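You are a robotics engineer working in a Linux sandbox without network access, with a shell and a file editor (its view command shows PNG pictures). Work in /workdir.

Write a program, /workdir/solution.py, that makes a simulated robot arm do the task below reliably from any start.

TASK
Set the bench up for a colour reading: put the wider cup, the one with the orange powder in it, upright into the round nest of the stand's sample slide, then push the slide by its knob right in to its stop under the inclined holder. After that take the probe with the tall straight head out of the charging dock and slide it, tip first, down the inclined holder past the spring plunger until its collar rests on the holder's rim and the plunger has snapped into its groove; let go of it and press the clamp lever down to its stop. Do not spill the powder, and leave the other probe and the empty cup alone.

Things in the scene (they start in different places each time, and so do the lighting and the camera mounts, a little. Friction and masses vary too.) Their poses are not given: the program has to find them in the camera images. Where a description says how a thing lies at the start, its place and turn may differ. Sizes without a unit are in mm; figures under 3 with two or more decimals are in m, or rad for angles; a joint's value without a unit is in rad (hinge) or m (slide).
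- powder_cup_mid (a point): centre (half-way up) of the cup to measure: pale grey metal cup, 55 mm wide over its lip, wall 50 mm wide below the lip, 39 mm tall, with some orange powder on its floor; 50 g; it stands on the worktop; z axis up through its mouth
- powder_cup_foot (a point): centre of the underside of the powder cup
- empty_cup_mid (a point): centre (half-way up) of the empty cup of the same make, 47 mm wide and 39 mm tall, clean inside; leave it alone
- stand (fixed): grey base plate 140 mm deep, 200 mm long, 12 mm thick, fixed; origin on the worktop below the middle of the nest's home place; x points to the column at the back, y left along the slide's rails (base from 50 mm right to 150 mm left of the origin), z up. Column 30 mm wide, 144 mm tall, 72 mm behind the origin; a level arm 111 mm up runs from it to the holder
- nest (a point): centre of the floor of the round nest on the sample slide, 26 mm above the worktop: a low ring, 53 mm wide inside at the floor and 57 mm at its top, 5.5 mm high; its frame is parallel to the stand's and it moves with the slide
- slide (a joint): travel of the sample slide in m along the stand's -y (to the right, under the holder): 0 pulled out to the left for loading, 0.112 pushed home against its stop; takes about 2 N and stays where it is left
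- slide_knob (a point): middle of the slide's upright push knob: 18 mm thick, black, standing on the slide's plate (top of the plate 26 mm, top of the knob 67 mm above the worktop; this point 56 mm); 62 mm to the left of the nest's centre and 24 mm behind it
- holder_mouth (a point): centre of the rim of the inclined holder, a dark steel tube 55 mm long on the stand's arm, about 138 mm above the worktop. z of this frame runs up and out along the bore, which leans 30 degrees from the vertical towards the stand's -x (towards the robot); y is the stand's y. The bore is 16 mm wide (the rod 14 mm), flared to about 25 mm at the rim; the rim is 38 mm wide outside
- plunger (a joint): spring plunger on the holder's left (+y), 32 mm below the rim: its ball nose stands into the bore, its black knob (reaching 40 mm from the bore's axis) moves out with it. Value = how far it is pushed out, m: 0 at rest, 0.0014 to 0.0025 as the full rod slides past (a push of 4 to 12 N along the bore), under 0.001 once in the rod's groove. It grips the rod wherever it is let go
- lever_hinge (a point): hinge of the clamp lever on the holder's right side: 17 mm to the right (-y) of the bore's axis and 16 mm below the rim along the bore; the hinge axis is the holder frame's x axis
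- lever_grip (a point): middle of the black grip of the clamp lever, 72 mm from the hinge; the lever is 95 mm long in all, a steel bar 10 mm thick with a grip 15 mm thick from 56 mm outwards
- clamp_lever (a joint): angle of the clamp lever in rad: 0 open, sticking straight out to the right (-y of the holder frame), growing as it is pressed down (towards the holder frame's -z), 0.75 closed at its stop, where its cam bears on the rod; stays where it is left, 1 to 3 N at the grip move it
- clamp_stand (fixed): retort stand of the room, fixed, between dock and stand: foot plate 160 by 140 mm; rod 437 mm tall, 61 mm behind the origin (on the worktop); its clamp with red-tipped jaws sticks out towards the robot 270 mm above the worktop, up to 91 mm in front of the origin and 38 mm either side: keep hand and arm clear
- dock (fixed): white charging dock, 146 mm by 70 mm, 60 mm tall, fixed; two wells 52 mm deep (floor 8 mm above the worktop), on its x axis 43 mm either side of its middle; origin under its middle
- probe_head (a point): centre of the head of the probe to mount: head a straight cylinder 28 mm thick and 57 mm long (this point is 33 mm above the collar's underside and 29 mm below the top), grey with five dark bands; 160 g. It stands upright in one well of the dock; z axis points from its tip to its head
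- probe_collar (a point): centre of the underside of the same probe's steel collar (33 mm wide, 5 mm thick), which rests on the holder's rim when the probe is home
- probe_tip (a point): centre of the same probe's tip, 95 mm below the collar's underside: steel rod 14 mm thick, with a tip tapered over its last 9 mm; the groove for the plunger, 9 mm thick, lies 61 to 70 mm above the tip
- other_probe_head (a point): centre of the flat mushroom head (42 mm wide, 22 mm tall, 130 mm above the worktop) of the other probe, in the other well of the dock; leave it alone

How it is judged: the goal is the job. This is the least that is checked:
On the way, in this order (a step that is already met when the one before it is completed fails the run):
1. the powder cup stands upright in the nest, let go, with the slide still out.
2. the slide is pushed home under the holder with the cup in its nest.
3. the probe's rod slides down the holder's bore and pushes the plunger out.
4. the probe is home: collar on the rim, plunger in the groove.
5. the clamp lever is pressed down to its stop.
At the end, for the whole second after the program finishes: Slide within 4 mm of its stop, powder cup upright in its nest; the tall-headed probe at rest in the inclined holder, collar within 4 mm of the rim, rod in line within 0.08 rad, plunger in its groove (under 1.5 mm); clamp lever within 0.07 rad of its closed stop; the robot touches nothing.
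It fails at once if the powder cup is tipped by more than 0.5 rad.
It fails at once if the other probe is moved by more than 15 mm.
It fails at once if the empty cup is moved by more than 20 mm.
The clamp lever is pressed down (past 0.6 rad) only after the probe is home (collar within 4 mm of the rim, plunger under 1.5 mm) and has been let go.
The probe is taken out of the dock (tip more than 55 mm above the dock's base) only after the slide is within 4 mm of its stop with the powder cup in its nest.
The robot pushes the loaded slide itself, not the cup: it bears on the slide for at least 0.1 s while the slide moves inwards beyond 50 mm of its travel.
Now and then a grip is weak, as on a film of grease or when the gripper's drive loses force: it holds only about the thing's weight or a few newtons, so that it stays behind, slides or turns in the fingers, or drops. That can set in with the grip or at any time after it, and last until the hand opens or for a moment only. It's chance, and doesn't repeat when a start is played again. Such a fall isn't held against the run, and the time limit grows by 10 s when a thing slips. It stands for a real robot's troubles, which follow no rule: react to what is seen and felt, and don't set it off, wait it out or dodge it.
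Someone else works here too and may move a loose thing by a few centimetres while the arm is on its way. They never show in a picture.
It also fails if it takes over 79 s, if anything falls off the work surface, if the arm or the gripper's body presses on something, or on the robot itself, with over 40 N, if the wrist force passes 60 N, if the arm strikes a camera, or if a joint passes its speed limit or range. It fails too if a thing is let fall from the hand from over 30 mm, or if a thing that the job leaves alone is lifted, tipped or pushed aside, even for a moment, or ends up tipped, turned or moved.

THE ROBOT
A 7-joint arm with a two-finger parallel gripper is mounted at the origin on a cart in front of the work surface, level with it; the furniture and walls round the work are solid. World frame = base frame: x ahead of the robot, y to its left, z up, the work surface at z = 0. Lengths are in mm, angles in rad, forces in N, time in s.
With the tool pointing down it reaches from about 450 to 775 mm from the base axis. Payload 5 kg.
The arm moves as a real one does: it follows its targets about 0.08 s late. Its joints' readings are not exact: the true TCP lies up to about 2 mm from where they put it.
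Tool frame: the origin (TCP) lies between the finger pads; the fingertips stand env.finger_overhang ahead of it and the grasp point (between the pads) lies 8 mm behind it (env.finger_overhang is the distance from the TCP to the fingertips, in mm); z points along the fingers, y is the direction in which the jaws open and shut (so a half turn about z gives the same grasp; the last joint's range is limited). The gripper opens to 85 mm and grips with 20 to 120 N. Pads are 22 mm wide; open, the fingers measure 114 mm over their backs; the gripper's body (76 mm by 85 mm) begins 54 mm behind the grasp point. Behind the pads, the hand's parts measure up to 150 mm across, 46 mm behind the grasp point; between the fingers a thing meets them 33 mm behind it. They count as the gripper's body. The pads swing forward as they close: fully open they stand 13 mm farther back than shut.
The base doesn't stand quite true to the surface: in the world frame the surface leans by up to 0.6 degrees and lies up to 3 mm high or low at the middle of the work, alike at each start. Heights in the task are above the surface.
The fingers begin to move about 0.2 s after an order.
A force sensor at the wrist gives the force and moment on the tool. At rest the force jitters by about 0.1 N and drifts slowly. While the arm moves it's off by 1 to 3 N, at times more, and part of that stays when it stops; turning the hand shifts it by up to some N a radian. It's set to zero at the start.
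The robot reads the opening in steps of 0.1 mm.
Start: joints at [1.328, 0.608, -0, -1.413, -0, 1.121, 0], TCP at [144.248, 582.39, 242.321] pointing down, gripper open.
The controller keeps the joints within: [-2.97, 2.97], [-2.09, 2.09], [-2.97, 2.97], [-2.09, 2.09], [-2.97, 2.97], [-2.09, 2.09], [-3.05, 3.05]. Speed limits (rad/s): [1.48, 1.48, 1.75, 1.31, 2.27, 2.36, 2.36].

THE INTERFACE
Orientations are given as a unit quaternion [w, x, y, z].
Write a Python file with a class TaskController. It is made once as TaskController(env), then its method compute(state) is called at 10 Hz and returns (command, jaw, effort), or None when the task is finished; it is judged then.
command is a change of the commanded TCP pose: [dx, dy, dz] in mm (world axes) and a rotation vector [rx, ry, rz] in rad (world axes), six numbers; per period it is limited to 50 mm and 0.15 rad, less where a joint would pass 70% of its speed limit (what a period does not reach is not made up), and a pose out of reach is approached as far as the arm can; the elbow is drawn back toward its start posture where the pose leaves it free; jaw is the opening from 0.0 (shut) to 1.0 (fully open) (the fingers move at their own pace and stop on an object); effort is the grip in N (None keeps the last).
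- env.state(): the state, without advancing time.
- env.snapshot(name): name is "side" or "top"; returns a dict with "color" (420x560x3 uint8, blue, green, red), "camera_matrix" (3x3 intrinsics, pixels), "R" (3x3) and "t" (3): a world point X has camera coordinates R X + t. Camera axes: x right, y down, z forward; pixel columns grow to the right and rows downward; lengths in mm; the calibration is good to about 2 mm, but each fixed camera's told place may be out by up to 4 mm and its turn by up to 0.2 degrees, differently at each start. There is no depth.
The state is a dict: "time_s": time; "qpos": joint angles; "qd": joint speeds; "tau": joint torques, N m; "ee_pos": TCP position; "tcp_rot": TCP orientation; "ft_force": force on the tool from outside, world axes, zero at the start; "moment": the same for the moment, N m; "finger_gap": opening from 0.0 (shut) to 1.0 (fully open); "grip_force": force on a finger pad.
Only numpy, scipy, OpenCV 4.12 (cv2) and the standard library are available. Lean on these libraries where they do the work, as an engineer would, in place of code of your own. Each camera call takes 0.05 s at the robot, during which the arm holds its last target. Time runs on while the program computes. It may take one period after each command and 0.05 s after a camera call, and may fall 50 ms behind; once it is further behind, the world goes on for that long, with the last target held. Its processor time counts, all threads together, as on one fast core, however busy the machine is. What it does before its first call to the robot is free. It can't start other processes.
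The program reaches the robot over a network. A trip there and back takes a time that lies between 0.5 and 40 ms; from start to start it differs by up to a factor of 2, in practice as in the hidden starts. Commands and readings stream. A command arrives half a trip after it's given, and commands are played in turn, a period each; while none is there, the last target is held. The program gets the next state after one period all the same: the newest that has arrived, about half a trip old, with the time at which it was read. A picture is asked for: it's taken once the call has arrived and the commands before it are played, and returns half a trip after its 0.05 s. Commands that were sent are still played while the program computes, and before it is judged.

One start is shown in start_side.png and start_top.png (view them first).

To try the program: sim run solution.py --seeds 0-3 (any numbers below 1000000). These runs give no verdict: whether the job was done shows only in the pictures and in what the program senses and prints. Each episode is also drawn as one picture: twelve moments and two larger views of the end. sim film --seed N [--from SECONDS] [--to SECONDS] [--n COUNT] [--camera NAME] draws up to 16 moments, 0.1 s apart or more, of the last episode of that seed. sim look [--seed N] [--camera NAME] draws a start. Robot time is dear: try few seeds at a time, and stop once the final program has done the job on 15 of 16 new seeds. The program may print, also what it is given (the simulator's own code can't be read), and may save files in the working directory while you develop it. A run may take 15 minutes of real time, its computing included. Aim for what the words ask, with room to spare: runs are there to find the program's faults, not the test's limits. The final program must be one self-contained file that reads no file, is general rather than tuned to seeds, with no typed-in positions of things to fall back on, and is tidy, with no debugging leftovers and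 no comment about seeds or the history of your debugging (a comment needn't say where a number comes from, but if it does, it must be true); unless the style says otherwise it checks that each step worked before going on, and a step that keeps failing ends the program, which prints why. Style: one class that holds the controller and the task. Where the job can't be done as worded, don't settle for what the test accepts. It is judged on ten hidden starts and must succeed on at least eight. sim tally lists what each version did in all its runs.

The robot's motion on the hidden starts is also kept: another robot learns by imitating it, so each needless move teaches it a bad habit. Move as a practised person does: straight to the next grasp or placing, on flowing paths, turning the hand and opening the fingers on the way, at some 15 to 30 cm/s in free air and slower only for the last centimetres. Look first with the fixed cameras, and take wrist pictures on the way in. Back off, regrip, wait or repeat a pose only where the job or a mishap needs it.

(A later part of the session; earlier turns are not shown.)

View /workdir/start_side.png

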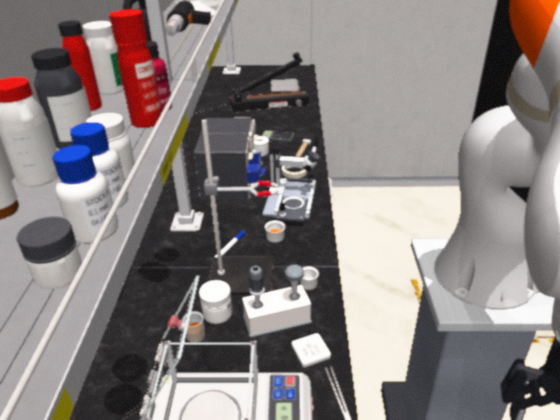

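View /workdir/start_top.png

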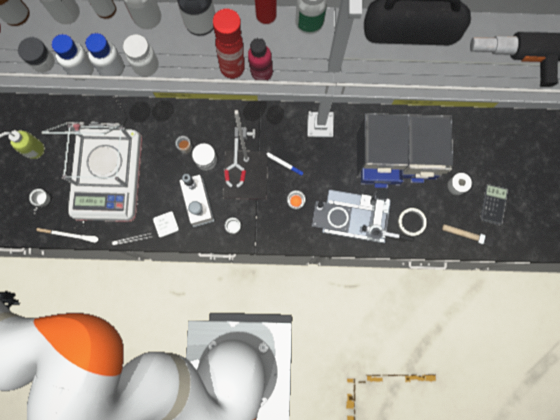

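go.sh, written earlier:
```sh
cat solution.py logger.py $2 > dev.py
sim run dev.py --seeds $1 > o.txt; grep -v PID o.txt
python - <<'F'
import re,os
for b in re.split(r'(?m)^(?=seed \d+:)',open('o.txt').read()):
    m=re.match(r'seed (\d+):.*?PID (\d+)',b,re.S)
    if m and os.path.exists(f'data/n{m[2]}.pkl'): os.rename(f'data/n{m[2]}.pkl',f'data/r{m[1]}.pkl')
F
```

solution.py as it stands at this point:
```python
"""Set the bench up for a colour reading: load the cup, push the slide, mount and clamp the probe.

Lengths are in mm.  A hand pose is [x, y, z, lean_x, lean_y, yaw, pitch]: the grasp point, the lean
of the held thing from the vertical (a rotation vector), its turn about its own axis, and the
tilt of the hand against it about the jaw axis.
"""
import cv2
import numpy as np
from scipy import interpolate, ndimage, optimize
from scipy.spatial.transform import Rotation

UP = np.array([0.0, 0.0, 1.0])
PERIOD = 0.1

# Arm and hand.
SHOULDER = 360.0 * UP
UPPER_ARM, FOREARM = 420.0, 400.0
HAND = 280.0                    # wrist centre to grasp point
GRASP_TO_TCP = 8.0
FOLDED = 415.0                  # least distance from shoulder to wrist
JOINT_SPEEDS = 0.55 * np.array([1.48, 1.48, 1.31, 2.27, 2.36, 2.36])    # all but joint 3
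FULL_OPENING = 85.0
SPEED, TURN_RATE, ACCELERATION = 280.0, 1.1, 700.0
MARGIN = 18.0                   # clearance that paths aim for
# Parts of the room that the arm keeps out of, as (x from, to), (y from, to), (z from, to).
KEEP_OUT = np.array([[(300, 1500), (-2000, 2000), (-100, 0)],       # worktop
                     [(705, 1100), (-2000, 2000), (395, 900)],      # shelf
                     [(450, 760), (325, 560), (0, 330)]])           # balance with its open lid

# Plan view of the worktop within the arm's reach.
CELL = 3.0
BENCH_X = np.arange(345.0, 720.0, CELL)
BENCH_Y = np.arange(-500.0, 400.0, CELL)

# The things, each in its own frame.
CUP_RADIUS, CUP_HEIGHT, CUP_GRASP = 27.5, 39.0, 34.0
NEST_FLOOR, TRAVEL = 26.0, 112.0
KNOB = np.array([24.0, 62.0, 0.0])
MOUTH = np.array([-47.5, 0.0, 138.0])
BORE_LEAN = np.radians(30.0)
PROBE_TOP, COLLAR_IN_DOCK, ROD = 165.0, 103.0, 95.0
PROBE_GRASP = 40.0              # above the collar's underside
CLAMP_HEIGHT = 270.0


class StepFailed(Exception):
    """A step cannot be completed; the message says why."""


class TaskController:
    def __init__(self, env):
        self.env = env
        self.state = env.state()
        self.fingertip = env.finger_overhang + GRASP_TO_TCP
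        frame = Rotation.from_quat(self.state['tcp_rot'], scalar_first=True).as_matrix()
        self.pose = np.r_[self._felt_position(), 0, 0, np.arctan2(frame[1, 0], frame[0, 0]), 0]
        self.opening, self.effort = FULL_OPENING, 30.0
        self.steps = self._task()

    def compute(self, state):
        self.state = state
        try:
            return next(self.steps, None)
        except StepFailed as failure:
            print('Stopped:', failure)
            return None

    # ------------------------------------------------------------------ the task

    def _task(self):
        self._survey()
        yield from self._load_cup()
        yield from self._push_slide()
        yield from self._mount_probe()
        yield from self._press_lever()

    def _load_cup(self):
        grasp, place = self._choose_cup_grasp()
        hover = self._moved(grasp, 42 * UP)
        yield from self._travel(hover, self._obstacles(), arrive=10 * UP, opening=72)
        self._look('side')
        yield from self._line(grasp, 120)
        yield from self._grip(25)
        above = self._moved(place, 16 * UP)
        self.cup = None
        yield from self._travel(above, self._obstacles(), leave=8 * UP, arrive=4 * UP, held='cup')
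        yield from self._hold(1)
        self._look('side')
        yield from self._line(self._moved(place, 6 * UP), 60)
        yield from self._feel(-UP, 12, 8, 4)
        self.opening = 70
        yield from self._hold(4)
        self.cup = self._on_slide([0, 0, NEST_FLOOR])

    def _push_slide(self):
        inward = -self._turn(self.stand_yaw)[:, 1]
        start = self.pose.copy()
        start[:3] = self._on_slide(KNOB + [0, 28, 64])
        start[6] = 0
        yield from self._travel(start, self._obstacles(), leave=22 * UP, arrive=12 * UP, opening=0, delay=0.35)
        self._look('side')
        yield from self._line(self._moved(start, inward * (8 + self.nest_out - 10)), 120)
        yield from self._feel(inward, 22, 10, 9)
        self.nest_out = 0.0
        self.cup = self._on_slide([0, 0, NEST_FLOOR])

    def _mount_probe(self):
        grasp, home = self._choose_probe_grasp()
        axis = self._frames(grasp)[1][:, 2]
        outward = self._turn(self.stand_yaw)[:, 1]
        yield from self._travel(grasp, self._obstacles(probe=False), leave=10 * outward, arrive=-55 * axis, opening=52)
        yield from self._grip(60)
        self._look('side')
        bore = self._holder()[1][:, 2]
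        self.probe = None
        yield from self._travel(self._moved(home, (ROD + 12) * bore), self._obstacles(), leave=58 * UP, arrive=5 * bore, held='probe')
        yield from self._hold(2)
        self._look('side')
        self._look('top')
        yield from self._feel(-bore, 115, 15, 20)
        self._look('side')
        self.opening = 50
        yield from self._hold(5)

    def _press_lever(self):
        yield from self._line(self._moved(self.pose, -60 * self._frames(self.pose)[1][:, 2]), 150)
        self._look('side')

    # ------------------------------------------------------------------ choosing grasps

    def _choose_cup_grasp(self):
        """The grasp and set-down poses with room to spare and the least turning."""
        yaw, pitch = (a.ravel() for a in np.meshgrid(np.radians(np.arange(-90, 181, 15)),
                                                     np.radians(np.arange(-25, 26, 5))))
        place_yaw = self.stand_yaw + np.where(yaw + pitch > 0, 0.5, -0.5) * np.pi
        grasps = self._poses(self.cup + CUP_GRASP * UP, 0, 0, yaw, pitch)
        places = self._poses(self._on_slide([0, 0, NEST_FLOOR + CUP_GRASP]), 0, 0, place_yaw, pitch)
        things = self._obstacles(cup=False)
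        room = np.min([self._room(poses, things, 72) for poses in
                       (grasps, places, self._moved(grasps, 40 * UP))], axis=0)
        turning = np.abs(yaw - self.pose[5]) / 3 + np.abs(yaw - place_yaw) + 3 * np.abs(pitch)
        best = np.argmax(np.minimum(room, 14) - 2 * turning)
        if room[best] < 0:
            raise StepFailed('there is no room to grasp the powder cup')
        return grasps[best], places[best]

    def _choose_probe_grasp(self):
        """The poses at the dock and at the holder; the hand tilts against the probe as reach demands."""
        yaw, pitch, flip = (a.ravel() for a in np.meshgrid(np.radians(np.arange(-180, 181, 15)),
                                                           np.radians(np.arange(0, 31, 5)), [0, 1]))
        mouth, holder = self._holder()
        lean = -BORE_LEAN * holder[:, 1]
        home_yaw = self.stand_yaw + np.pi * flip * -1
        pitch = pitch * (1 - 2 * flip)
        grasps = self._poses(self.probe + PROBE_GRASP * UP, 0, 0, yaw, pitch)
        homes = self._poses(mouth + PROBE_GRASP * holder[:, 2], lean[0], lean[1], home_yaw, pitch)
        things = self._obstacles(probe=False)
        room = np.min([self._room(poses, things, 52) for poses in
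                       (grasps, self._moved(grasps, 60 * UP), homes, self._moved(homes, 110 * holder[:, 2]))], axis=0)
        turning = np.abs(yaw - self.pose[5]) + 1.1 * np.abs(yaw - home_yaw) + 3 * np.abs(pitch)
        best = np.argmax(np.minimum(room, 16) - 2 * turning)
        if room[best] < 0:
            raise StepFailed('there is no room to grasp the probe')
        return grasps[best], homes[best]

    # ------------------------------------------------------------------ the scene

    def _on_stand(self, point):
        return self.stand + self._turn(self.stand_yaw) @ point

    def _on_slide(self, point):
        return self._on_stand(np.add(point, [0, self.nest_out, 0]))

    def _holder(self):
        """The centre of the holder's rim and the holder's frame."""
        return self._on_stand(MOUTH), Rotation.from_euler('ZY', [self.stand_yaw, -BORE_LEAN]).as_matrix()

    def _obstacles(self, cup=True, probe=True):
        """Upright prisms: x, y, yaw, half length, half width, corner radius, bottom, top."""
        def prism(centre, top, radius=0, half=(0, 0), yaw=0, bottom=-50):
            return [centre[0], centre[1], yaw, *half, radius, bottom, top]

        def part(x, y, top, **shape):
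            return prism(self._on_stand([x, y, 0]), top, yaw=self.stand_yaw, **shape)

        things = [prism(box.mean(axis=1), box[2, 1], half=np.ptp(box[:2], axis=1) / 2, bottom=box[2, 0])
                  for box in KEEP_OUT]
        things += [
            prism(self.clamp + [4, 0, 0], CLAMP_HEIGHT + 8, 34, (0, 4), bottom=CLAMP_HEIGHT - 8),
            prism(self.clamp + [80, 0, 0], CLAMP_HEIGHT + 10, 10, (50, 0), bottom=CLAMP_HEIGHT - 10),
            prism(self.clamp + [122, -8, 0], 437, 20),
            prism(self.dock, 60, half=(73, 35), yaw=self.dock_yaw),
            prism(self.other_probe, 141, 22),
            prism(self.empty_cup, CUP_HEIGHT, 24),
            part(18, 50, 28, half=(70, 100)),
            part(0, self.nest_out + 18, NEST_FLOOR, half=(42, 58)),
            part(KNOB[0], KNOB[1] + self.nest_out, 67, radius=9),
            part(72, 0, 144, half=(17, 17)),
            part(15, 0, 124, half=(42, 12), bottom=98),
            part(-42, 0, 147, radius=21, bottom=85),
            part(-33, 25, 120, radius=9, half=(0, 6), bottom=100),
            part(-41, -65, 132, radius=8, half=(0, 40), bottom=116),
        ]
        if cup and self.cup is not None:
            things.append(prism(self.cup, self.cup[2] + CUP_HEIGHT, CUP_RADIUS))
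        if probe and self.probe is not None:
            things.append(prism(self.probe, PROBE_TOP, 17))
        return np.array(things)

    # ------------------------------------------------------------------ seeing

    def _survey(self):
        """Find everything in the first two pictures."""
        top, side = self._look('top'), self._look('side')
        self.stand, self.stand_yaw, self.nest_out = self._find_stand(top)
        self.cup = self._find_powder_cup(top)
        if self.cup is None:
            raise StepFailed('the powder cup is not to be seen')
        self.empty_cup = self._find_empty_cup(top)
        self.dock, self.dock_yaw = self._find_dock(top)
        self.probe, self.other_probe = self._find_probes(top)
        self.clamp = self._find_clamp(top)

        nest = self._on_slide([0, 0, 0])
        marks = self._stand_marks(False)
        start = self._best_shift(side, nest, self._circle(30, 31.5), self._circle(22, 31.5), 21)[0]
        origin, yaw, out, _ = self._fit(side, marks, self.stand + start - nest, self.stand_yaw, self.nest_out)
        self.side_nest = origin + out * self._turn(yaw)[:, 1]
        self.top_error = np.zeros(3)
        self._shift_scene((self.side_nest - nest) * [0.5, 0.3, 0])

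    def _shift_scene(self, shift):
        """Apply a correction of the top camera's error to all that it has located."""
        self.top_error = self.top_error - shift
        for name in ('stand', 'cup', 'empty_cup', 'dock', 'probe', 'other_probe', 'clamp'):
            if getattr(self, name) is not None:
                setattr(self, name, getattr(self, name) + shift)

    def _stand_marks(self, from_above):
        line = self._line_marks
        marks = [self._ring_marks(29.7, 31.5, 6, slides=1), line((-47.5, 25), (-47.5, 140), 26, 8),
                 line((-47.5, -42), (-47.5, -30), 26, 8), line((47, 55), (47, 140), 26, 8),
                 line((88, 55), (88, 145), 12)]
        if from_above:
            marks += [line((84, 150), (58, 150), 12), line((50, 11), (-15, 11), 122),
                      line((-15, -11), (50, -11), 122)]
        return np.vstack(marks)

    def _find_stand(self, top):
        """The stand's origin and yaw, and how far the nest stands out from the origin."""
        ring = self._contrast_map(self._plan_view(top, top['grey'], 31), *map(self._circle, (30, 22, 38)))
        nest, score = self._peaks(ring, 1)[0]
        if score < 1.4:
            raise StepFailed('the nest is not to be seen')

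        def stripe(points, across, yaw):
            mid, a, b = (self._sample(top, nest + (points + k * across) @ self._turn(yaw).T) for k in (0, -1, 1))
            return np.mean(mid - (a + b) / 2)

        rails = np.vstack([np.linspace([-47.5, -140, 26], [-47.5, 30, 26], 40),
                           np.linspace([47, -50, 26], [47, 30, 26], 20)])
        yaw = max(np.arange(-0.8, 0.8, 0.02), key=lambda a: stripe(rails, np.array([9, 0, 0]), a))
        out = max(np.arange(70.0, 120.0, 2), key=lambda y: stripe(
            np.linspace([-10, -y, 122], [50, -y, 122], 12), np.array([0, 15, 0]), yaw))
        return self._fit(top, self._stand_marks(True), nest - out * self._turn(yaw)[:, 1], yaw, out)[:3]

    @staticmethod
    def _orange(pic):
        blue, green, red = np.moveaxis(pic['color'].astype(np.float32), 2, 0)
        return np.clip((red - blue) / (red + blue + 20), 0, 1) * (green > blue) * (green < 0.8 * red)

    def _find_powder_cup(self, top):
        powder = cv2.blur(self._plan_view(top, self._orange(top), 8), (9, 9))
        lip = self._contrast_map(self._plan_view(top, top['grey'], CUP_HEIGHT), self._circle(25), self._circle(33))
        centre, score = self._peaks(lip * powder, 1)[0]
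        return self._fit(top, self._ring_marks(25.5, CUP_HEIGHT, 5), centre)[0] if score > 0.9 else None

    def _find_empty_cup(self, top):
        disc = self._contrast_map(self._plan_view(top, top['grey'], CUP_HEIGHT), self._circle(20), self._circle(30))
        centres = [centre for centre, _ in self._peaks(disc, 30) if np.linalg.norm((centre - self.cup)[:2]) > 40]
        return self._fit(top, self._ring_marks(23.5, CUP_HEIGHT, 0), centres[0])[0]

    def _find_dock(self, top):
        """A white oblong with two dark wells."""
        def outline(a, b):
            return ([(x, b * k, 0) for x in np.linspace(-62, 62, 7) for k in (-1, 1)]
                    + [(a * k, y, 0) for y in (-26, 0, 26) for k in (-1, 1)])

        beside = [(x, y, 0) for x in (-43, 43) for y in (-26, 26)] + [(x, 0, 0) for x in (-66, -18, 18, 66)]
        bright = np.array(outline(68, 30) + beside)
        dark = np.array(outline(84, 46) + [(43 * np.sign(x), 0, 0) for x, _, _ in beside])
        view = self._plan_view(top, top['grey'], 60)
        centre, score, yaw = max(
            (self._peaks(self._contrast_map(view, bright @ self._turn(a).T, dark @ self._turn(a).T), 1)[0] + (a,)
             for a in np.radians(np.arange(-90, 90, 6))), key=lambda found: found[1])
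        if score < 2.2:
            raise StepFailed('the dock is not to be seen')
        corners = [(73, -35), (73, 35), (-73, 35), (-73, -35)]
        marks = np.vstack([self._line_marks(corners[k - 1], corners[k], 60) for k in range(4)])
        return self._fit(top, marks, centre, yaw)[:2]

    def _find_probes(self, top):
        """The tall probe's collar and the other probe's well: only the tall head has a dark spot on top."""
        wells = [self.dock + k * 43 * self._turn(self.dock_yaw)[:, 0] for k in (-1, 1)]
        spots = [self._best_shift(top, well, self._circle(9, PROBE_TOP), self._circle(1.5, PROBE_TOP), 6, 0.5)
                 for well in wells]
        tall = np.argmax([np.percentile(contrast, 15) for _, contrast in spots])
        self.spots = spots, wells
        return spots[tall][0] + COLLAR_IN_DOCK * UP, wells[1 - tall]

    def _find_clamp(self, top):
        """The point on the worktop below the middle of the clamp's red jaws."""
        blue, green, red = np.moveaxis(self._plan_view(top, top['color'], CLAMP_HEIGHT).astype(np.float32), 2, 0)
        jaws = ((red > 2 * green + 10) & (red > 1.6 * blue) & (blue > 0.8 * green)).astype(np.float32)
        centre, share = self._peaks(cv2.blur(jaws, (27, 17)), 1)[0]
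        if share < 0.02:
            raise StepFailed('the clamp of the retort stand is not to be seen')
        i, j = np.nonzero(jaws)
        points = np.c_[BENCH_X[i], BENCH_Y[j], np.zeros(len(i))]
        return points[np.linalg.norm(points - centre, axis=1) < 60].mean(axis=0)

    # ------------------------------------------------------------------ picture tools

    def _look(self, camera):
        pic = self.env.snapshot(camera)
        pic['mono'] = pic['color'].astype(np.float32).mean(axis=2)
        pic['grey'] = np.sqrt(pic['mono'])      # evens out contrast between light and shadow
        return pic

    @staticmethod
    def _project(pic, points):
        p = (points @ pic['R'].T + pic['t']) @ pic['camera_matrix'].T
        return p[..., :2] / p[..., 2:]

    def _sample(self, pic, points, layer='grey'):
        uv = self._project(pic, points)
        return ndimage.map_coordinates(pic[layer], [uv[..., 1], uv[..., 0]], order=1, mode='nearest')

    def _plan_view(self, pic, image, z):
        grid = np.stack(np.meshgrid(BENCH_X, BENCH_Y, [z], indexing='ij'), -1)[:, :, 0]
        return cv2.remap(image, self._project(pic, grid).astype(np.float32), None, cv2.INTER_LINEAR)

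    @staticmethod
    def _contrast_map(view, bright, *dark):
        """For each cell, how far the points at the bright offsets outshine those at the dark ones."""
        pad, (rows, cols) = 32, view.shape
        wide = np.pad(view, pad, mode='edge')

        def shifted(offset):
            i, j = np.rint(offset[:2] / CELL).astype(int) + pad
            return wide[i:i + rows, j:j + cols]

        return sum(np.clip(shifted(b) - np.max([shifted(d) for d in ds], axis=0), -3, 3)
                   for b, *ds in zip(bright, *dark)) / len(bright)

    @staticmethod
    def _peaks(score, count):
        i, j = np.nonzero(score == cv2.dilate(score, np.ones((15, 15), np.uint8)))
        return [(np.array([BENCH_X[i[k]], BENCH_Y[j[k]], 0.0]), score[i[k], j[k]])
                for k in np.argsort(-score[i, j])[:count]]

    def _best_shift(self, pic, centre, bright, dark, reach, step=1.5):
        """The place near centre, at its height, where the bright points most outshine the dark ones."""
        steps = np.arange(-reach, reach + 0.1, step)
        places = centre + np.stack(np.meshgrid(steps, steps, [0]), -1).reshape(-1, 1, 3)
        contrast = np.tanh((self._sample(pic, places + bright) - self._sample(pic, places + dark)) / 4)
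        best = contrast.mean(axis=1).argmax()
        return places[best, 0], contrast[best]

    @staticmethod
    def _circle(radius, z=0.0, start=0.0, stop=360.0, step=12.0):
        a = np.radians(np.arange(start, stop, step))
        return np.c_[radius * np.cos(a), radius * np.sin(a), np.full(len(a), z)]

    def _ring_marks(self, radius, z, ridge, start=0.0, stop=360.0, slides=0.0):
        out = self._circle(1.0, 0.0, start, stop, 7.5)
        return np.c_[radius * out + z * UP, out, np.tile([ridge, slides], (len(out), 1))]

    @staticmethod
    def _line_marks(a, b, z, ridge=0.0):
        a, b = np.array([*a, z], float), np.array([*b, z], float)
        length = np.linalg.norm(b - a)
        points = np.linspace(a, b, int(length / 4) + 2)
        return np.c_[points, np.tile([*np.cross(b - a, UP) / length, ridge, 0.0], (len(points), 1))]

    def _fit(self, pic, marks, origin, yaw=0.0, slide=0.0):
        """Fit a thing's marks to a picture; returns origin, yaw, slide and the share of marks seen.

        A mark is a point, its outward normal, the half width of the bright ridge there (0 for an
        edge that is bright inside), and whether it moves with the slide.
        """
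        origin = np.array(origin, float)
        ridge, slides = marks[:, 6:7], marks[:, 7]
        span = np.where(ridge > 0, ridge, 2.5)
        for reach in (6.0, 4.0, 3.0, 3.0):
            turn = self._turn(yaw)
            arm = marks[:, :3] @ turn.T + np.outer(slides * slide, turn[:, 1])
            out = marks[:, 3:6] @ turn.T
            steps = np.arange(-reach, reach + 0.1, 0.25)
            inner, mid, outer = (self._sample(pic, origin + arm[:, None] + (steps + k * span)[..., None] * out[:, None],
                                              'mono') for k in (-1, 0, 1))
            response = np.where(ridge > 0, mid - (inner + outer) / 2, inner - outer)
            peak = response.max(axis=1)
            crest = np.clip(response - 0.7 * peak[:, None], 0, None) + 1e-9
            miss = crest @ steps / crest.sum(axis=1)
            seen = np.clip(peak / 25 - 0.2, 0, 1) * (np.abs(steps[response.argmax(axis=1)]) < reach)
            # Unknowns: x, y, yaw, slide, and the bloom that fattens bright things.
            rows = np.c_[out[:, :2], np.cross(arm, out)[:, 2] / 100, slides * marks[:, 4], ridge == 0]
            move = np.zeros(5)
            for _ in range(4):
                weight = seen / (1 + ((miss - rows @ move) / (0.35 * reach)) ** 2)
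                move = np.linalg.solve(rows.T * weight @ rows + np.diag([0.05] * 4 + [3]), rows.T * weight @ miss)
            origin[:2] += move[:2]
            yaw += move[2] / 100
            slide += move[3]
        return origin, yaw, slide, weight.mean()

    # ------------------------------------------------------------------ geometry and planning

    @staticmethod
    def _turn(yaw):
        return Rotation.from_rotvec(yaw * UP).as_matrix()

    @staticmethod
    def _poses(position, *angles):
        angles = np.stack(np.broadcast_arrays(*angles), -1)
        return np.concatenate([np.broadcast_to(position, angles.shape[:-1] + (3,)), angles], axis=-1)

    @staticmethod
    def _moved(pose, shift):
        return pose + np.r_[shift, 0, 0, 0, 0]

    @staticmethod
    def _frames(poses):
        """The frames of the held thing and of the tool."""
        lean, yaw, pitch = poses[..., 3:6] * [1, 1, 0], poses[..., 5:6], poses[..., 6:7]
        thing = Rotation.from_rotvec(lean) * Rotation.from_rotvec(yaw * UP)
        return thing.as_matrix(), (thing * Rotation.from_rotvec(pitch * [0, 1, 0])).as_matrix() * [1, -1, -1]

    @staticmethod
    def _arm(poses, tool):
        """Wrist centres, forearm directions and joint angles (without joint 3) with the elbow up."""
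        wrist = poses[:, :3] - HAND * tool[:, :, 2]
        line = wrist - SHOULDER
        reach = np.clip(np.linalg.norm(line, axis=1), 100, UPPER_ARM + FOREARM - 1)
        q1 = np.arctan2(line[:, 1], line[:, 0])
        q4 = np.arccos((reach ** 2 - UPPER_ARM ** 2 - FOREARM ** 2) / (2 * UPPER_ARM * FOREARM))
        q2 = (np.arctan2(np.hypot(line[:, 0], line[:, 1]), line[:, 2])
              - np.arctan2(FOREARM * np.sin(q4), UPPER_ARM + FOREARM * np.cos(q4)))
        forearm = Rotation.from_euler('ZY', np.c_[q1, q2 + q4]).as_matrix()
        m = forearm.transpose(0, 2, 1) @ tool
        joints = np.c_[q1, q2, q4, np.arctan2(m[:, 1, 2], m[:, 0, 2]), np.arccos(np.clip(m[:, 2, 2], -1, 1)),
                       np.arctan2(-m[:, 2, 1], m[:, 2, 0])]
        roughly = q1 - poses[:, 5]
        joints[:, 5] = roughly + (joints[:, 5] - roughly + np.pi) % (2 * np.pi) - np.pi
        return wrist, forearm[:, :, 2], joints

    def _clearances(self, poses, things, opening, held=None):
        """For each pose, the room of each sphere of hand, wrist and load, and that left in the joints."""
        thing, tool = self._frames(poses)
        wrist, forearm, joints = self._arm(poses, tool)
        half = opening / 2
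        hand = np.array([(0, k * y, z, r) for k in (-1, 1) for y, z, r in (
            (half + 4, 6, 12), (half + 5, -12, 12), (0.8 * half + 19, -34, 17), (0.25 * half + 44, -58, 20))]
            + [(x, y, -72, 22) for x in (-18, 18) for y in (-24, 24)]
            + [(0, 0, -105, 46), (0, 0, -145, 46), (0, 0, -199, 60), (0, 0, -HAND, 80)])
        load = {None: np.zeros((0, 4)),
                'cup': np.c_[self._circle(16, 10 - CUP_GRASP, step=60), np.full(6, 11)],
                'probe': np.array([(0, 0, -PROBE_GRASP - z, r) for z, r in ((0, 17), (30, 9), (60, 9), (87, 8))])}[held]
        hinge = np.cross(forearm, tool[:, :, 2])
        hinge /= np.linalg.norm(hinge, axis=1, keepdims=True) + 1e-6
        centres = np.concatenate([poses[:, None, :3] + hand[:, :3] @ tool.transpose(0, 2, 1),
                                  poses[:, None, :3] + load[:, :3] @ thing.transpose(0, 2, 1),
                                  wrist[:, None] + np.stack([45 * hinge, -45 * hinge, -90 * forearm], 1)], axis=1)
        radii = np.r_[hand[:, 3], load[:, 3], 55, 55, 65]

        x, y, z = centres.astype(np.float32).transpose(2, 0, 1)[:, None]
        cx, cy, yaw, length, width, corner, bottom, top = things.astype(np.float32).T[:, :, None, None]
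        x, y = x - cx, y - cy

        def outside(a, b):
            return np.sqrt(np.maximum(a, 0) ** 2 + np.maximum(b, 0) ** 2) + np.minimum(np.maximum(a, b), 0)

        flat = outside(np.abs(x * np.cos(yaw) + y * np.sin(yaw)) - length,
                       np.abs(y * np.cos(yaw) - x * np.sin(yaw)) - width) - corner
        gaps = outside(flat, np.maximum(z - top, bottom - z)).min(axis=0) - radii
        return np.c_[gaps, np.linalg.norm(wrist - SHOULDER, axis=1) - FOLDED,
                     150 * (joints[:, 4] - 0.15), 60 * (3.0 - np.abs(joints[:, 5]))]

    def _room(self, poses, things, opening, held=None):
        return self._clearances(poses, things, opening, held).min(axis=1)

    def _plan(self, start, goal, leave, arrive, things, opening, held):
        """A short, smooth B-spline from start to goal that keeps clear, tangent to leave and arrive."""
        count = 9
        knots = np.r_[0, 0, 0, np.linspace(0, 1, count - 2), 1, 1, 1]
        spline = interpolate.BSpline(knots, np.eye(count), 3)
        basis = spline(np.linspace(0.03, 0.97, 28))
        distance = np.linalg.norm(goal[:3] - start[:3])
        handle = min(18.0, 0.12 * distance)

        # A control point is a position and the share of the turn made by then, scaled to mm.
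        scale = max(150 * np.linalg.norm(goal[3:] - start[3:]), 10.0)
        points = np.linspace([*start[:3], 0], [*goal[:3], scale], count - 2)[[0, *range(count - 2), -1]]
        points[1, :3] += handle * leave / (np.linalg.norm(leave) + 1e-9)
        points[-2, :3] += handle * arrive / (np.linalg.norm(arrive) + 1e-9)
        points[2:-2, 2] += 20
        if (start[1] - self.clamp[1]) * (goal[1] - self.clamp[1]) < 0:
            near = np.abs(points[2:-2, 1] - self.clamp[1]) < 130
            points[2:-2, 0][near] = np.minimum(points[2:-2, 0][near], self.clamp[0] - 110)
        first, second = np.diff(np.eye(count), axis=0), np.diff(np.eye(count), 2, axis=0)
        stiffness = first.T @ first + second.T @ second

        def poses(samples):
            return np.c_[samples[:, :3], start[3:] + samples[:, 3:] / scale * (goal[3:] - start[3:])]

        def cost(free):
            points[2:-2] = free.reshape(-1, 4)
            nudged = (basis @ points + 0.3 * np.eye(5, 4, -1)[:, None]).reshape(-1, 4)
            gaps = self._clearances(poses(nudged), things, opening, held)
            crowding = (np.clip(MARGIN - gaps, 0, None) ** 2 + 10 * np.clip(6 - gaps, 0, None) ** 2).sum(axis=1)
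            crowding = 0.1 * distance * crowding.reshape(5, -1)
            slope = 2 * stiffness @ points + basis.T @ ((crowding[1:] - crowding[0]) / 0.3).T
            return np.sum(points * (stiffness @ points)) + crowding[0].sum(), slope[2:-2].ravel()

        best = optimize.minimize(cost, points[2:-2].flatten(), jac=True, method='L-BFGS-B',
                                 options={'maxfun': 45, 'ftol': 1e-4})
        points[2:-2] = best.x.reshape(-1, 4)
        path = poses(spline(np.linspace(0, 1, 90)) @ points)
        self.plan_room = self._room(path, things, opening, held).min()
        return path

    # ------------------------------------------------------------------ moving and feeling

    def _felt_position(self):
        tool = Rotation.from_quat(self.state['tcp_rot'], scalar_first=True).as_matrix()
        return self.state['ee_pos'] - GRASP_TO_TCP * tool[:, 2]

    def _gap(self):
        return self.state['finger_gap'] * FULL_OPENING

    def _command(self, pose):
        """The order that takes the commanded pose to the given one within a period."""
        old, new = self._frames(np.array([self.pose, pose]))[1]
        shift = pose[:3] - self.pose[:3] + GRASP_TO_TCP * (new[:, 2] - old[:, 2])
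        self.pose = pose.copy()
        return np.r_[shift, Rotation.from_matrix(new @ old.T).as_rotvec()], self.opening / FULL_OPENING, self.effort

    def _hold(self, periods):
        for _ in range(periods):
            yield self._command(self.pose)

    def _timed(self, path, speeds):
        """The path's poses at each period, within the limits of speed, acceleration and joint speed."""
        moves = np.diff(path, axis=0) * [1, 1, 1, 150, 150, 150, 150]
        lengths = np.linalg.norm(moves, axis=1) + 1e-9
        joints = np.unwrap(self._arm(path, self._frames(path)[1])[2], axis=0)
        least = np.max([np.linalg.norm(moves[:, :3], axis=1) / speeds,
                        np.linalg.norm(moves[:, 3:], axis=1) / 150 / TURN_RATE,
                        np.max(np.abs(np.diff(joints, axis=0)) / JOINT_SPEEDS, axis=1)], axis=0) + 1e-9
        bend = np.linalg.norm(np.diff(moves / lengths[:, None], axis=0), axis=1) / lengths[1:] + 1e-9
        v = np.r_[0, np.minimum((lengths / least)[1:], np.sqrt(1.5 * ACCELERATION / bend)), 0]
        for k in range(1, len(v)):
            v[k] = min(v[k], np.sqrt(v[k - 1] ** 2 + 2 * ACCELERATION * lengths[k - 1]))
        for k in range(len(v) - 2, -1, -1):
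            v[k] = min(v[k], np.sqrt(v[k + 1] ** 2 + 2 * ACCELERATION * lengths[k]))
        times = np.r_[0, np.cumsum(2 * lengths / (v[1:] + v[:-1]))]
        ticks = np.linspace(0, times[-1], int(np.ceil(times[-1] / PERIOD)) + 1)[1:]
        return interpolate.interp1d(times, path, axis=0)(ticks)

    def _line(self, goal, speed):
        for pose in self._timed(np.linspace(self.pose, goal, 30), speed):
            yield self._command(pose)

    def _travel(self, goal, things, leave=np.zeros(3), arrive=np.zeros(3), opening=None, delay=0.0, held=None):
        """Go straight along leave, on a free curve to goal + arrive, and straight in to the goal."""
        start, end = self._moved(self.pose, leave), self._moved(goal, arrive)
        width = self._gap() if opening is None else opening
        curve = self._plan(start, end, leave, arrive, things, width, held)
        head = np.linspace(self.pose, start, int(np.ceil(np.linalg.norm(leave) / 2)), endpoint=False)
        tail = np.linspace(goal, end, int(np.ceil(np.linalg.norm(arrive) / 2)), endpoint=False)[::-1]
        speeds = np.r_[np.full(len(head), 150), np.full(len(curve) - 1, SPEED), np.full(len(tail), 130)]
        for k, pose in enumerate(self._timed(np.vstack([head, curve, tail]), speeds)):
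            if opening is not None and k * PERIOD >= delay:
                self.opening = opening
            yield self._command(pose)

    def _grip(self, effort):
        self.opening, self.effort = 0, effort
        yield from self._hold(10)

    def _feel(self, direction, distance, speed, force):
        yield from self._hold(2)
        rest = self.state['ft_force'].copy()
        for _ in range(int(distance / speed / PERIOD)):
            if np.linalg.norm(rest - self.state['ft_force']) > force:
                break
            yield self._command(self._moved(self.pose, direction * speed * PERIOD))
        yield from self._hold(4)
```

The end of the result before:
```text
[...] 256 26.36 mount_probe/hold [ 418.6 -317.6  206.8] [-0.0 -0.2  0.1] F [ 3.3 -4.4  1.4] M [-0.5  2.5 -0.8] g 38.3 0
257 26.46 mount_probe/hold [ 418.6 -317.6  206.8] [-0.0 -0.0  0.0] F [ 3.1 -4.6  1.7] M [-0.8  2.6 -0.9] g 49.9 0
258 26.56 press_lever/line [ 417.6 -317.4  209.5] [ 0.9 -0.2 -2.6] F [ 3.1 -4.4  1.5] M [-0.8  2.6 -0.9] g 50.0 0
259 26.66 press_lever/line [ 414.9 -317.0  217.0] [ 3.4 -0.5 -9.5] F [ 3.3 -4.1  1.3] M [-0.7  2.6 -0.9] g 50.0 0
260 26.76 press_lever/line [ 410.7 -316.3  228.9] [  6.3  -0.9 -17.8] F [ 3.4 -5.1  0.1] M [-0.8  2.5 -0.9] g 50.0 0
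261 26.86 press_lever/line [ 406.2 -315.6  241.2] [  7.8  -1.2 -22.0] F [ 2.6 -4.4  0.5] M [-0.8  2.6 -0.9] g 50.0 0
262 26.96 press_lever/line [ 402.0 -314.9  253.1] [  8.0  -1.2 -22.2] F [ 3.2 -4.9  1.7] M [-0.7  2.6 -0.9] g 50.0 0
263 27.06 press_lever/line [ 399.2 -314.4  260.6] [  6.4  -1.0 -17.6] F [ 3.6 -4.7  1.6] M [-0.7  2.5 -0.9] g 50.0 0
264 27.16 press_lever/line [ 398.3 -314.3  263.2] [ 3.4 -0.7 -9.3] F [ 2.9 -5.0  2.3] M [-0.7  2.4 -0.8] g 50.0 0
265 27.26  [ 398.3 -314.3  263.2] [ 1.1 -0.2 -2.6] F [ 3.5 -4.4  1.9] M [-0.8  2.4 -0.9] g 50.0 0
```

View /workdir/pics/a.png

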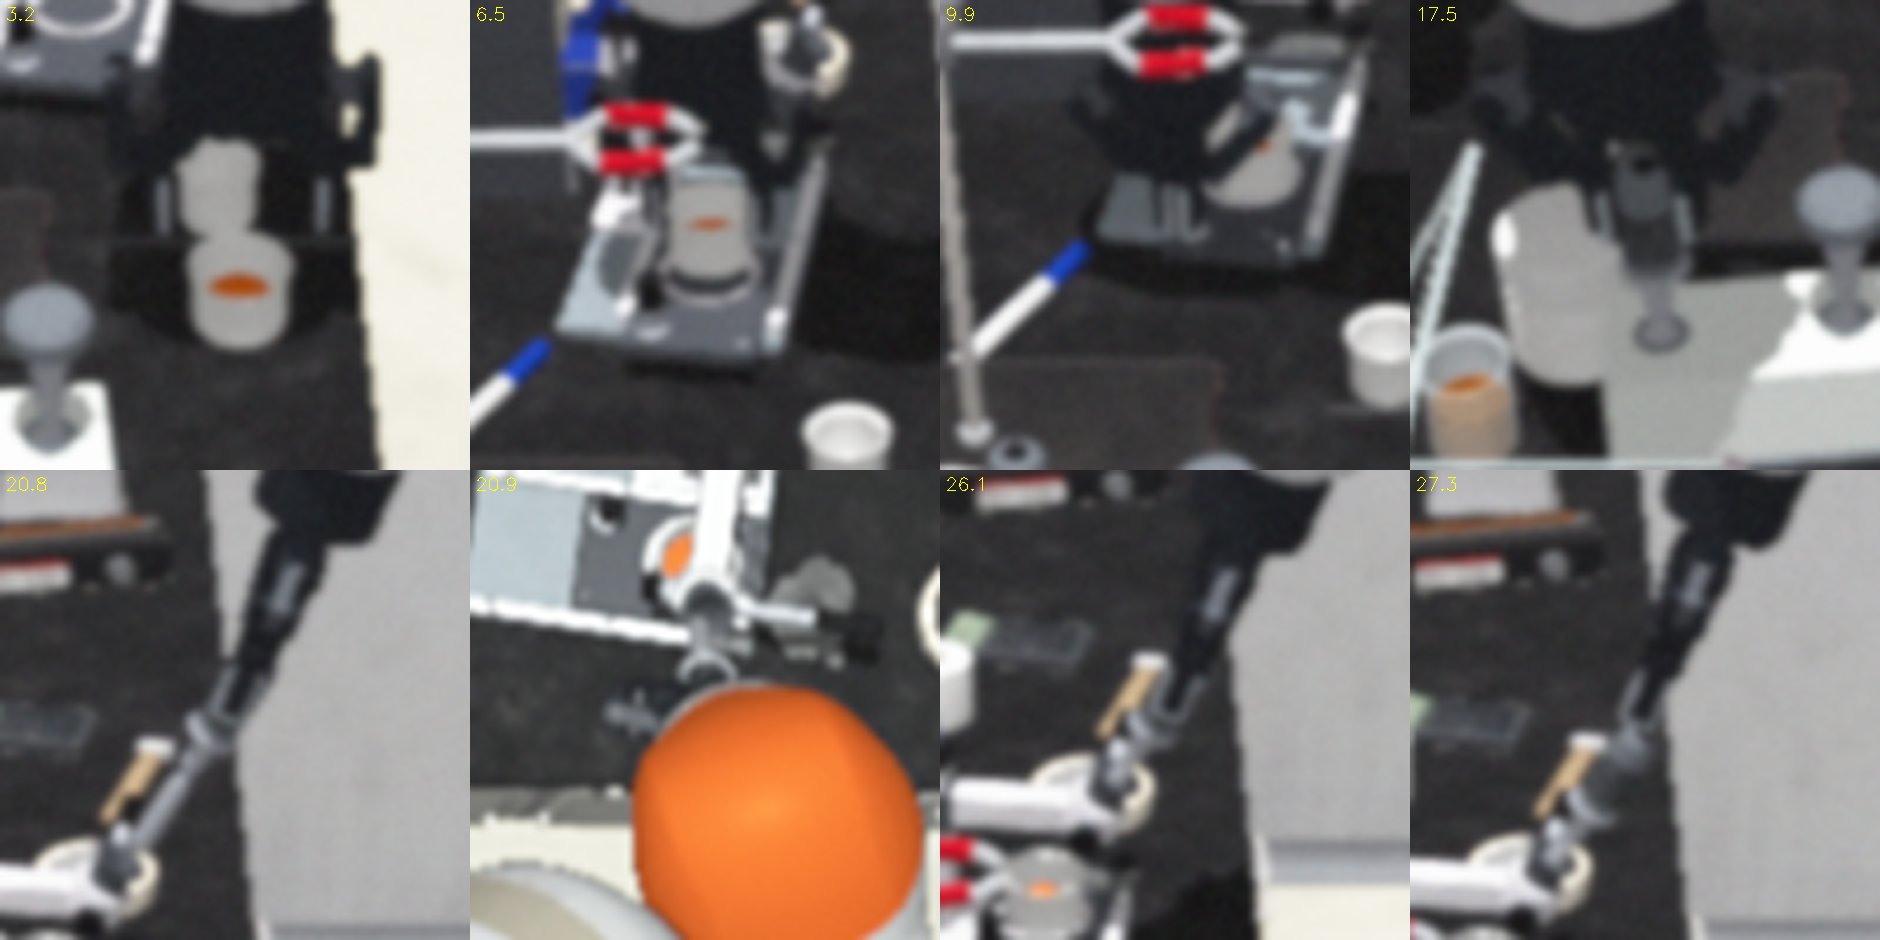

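```bash
cd /workdir; cat > ed.py <<'E'
def sub(s,a,b,new):
    i=s.index(a); j=s.index(b,i); return s[:i]+new+s[j:]
def rep(s,a,b):
    assert s.count(a)==1,(s.count(a),a); return s.replace(a,b)
E
python - <<'E'
from ed import *
s=open('solution.py').read()
s=sub(s,"    def _load_cup(self):","    # ------------------------------------------------------------------ choosing",'''    def _load_cup(self):
        grasp, place = self._choose_cup_grasp()
        yield from self._travel(self._moved(grasp, 42 * UP), self._obstacles(), arrive=8 * UP, opening=74)
        if self._cups_moved():
            grasp, place = self._choose_cup_grasp()
            yield from self._travel(grasp, self._obstacles(cup=False), arrive=36 * UP, opening=74)
        else:
            yield from self._line(grasp, 130)
        yield from self._grip(22)
        self.cup = None
        yield from self._travel(self._moved(place, 16 * UP), self._obstacles(), leave=8 * UP, arrive=4 * UP, held='cup')
        yield from self._hold(1)

        stand = self._turn(self.stand_yaw)
        centre, seen = self._fit_cup(self._look('side'), self.side_nest + (NEST_FLOOR + 16) * UP)
        miss = (self.side_nest - centre) @ stand
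        print('nest miss', miss.round(1), seen)
        error = miss[0] * stand[:, 0]
        self._shift_scene(error)
        sideways = self._turn(grasp[5])[:, 0] @ error * self._turn(place[5])[:, 0]
        place = self._moved(place, error - sideways)
        yield from self._line(self._moved(place, 7 * UP), 80)
        touch = yield from self._feel(-UP, 11, 8, 3)
        print('touch', touch - place[:3])
        yield from self._release(70)
        self.cup = self._on_slide([0, 0, NEST_FLOOR])

    def _push_slide(self):
        inward = -self._turn(self.stand_yaw)[:, 1]
        start = self.pose.copy()
        start[:3], start[6] = self._on_slide(KNOB + [0, KNOB_TO_PAD + 10, 64]), 0
        yield from self._travel(start, self._obstacles(), leave=22 * UP, arrive=10 * UP, opening=0)
        stop = self._on_stand(KNOB + [0, KNOB_TO_PAD, 64])
        yield from self._line(np.r_[stop - 9 * inward, start[3:]], 130)
        touch = yield from self._feel(inward, 24, 14, 6)
        print('stop', (touch - stop) @ inward)
        self._shift_scene((touch - stop) @ inward * inward)
        self.nest_out = 0.0
        self.cup = self._on_slide([0, 0, NEST_FLOOR])

    def _mount_probe(self):
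        grasp, home = self._choose_probe_grasp()
        axis = self._frames(grasp)[1][:, 2]
        outward = self._turn(self.stand_yaw)[:, 1]
        yield from self._travel(grasp, self._obstacles(probe=False), leave=10 * outward, arrive=-50 * axis, opening=52)
        yield from self._grip(35)
        bore = self._holder()[1][:, 2]
        self.probe = None
        yield from self._travel(self._moved(home, (ROD + STAND_OFF) * bore), self._obstacles(), leave=58 * UP, arrive=5 * bore, held='probe')
        yield from self._hold(1)
        self._look('side')
        yield from self._insert(home)
        yield from self._release(50)

    def _insert(self, home):
        """Slide the probe down the bore, giving way to side forces, until the collar stops it."""
        holder = self._holder()[1]
        rest = self.state['ft_force'].copy()
        speed = 0.0
        while True:
            force = (self.state['ft_force'] - rest) @ holder
            left = (self.pose - home)[:3] @ holder[:, 2]
            if force[2] > 17 or left < -20:
                break
            side = force[:2] * max(0.0, 1 - 1.0 / (np.linalg.norm(force[:2]) + 1e-9))
            speed = min(speed + 50, np.interp(left, [5, 20, 60, 85, 100, 125], [8, 50, 50, 25, 30, 90]))
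            step = np.r_[np.clip(0.07 * side, -1, 1), -PERIOD * speed / (1 + (np.linalg.norm(side) / 6) ** 2)]
            yield self._command(self._moved(self.pose, holder @ step))
        print('home', ((self._felt_position() - home[:3]) @ holder).round(1), force.round(1))
        self._shift_scene(holder[:, :2] @ ((self._felt_position() - home[:3]) @ holder[:, :2]))

    def _press_lever(self):
        mouth, holder = self._holder()
        axis = holder @ [0, -np.sin(LEVER_LEAN), np.cos(LEVER_LEAN)]
        lean = np.cross(UP, axis) / np.linalg.norm(axis[:2]) * np.arccos(axis[2])

        def on_lever(angle):
            along, normal = holder @ [0, -np.cos(angle), -np.sin(angle)], holder @ [0, -np.sin(angle), np.cos(angle)]
            tip = mouth + holder @ HINGE + 76 * along + 10 * normal
            return np.r_[tip + self.fingertip * axis, lean[:2], self.pose[5], 0]

        back = -self._frames(self.pose)[1][:, 2]
        yield from self._travel(on_lever(-0.15), self._obstacles(mounted=True), leave=42 * back, arrive=6 * holder[:, 2], opening=0)
        self._look('side')
        for pose in self._timed(np.array([on_lever(a) for a in np.linspace(-0.15, LEVER_STOP - 0.08, 30)]), 90):
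            yield self._command(pose)
        normal = holder @ [0, -np.sin(LEVER_STOP), np.cos(LEVER_STOP)]
        touch = yield from self._feel(-normal, 16, 9, 6)
        print('lever', (touch - on_lever(LEVER_STOP)[:3]) @ normal)
        yield from self._line(self._moved(self.pose, 30 * normal), 150)
        self._look('side'); self._look('top')

''')
s=rep(s,"PROBE_GRASP = 40.0 ","""KNOB_TO_PAD = 20.0              # the knob's radius and half a pad's width
HINGE = np.array([0.0, -17.0, -16.0])
LEVER_STOP = 0.75
LEVER_LEAN = np.radians(27.0)   # the hand leans away from the probe to press the lever
STAND_OFF = 28.0                # tip above the rim for the look before it goes in
PROBE_GRASP = 40.0 """)
s=rep(s,"self._moved(homes, 110 * holder[:, 2])","self._moved(homes, (ROD + STAND_OFF) * holder[:, 2])")
s=rep(s,"cup=True, probe=True):","cup=True, probe=True, mounted=False):")
s=rep(s,"        return np.array(things)\n","""        if mounted:
            things += [part(MOUTH[0] - k / 2, 0, MOUTH[2] + 0.87 * k + 14, radius=17, bottom=120) for k in (10, 32, 54)]
        return np.array(things)
""")
s=rep(s,"""        self.top_error = np.zeros(3)
""","""        self.side_cups = [self._seek_cup(side, cup + self.side_nest - nest, radius, 6)[0]
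                          for cup, radius in ((self.cup, CUP_RADIUS), (self.empty_cup, EMPTY_RADIUS))]
        self.top_error = np.zeros(3)
""")
s=rep(s,"CUP_RADIUS, CUP_HEIGHT, CUP_GRASP = 27.5, 39.0, 34.0","CUP_RADIUS, EMPTY_RADIUS, CUP_HEIGHT, CUP_GRASP = 27.5, 23.5, 39.0, 34.0")
s=rep(s,"    def _find_dock(",'''    def _cup_marks(self, pic, centre, radius):
        """A cup's outline as a camera sees it: the lip, the near half of the foot, the wall's sides."""
        towards = -pic['R'].T @ pic['t'] - centre
        near = np.degrees(np.arctan2(towards[1], towards[0]))
        wall = radius - 2.5
        return np.vstack([self._ring_marks(radius, CUP_HEIGHT, 0, near + 75, near + 286),
                          self._ring_marks(wall, 0, 0, near - 90, near + 91)]
                         + [self._ring_marks(wall, z, 0, near + k, near + k + 1)
                            for z in range(3, 24, 3) for k in (-90, 90)])

    def _fit_cup(self, pic, guess, radius=CUP_RADIUS):
        centre, _, _, seen = self._fit(pic, self._cup_marks(pic, guess, radius), guess)
        return centre, seen

    def _seek_cup(self, pic, guess, radius, reach):
        marks = self._cup_marks(pic, guess, radius)[::2]
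        inside, outside = marks[:, :3] - 3.5 * marks[:, 3:6], marks[:, :3] + 3.5 * marks[:, 3:6]
        return self._fit_cup(pic, self._best_shift(pic, guess, inside, outside, reach, 3)[0], radius)

    def _cups_moved(self):
        side = self._look('side')
        centre, seen = self._seek_cup(side, self.side_cups[0], CUP_RADIUS, 54)
        shift = centre - self.side_cups[0]
        print('relook', shift.round(1), seen)
        if np.linalg.norm(shift) < 5:
            return False
        self.cup = self.cup + shift
        return True

    def _find_dock(''')
s=sub(s,"        half = opening / 2\n","        load =","""        hand = np.tile(HAND_SPHERES[:, :3], (len(poses), 1, 1))
        hand[:, :, 1] += np.reshape(opening, (-1, 1)) * HAND_SPHERES[:, 3]
""")
s=rep(s,"hand[:, :3] @ tool","hand @ tool"); s=rep(s,"hand[:, 3], load","HAND_SPHERES[:, 4], load")
s=rep(s,"# Parts of the room","""# Spheres that cover fingers, hand and wrist: x, y, z from the grasp point, y per mm of opening, radius.
HAND_SPHERES = np.array(
    [(0, k * y, z, k * spread, r) for k in (-1, 1) for y, z, spread, r in
     ((4, 6, 0.5, 12), (5, -12, 0.5, 12), (19, -34, 0.4, 17), (44, -58, 0.125, 20))]
    + [(x, y, -72, 0, 22) for x in (-18, 18) for y in (-24, 24)]
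    + [(0, 0, z, 0, r) for z, r in ((-105, 46), (-145, 46), (-199, 60), (-HAND, 80))], float)
# Parts of the room""")
s=rep(s,"""        basis = spline(np.linspace(0.03, 0.97, 28))
""","""        basis = spline(np.linspace(0.03, 0.97, 28))
        openings = np.tile(np.interp(np.linspace(0, 1, 28), [0.2, 0.7], [self._gap(), opening]), 5)
""")
s=rep(s,"self._clearances(poses(nudged), things, opening, held)","self._clearances(poses(nudged), things, openings, held)")
s=rep(s,"self._room(path, things, opening, held).min()","self._room(poses(basis @ points), things, openings[:28], held).min()")
s=s[:s.index("    def _travel(")]+'''    def _travel(self, goal, things, leave=np.zeros(3), arrive=np.zeros(3), opening=None, held=None):
        """Go straight along leave, on a free curve to goal + arrive, and straight in to the goal."""
        origin = self.pose
        start, end = self._moved(origin, leave), self._moved(goal, arrive)
        curve = self._plan(start, end, leave, arrive, things, self._gap() if opening is None else opening, held)
        head = np.linspace(origin, start, int(np.ceil(np.linalg.norm(leave) / 2)), endpoint=False)
        tail = np.linspace(goal, end, int(np.ceil(np.linalg.norm(arrive) / 2)), endpoint=False)[::-1]
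        speeds = np.r_[np.full(len(head), 170), np.full(len(curve) - 1, SPEED), np.full(len(tail), 150)]
        for pose in self._timed(np.vstack([head, curve, tail]), speeds):
            if opening is not None and np.linalg.norm((self.pose - origin)[:3]) >= np.linalg.norm(leave):
                self.opening = opening
            yield self._command(pose)

    def _grip(self, effort):
        """Shut the fingers and wait until they stand still."""
        self.opening, self.effort = 0, effort
        start = self._gap()
        for _ in range(15):
            gap = self._gap()
            yield from self._hold(1)
            if self._gap() < start - 3 and (gap - self._gap() < 1 or self.state['grip_force'] > 0.7 * effort):
                return

    def _release(self, opening):
        """Stop pressing, and open the fingers until they are clear."""
        self.opening = opening
        start = self._gap()
        yield self._command(np.r_[self._felt_position(), self.pose[3:]])
        for _ in range(10):
            if self._gap() > start + 4:
                return
            yield from self._hold(1)

    def _feel(self, direction, distance, speed, force):
        """Creep along direction until something pushes back; returns where, or None."""
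        yield self._command(self._moved(self.pose, direction * speed * PERIOD))
        yield self._command(self._moved(self.pose, direction * speed * PERIOD))
        rest = self.state['ft_force'].copy()
        for _ in range(int(distance / speed / PERIOD)):
            push = (rest - self.state['ft_force']) @ direction
            if push > force:
                return self._felt_position() - direction * push / FINGER_STIFFNESS * (abs(direction[2]) < 0.1)
            yield self._command(self._moved(self.pose, direction * speed * PERIOD))
        return None
'''
s=rep(s,"FULL_OPENING = 85.0\n","FULL_OPENING = 85.0\nFINGER_STIFFNESS = 10.0\n")
open('solution.py','w').write(s)
E
bash go.sh 1-4
```

```text
seed 1: ran (26.31 s, 0.13 s of it while the program computed)
  peaks (forces smoothed over 0.04 s; joint_speed as a share of its limit): {'wrist_N': 32.96, 'joint_speed': 0.55}
  printed:
    relook [-0.7 -0.   0. ] 0.6249654055011578
    nest miss [  4.    5.1 -42. ] 0.45282854119998217
    touch [ 0.01849643 -0.12073349 -0.2024041 ]
    stop 5.309030242748678
    home [-3.5 -2.   2.7] [-0.6  4.8 24.3]
    lever 4.463651424777988
seed 2: ran (28.34 s, 0.12 s of it while the program computed)
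  peaks (forces smoothed over 0.04 s; joint_speed as a share of its limit): {'wrist_N': 50.34, 'joint_speed': 0.63}; upsets: ['powder_cup was moved 19 mm at 2.0 s']
  printed:
    relook [16.6 -9.   0. ] 0.7582491351342416
    nest miss [  0.8   3.1 -42. ] 0.42301282722545575
    touch [-0.05965487 -0.02766271  0.5553819 ]
    stop 6.56772634125965
    home [-7.6 -2.4  2.9] [-2.7  3.4 42.5]
    lever 4.710227882716447
seed 3: ran (27.23 s, 0.23 s of it while the program computed)
  peaks (forces smoothed over 0.04 s; joint_speed as a share of its limit): {'wrist_N': 29.7, 'joint_speed': 0.62}; upsets: ['powder_cup was moved 25 mm at 1.9 s']
  printed:
    relook [-14.1  22.    0. ] 0.44326532589022616
    nest miss [  2.    1.7 -42. ] 0.5371118620251681
    touch [ 0.00640265  0.05347847 -0.10433103]
    stop -3.1117639968428428
    home [-5.1 -2.2  1.7] [-2.   1.1 23.3]
    lever 3.59240397317099
seed 4: ran (26.1 s, 0.11 s of it while the program computed)
  peaks (forces smoothed over 0.04 s; joint_speed as a share of its limit): {'wrist_N': 39.91, 'joint_speed': 0.54}
  printed:
    relook [-0.9  0.7  0. ] 0.6964947274571509
    nest miss [  0.5   3.  -42. ] 0.24596180904684212
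    touch [ 0.32606984 -0.12316149  0.69276036]
    stop 2.9042019473251686
    home [-1.  -2.6 -0.3] [ 0.9  4.  33.3]
    lever 1.7589210412970466
seed 1 drawn, picture: /workdir/pics/film_42_1.png
seed 2 drawn, picture: /workdir/pics/film_42_2.png
seed 3 drawn, picture: /workdir/pics/film_42_3.png
seed 4 drawn, picture: /workdir/pics/film_42_4.png
4 run
```

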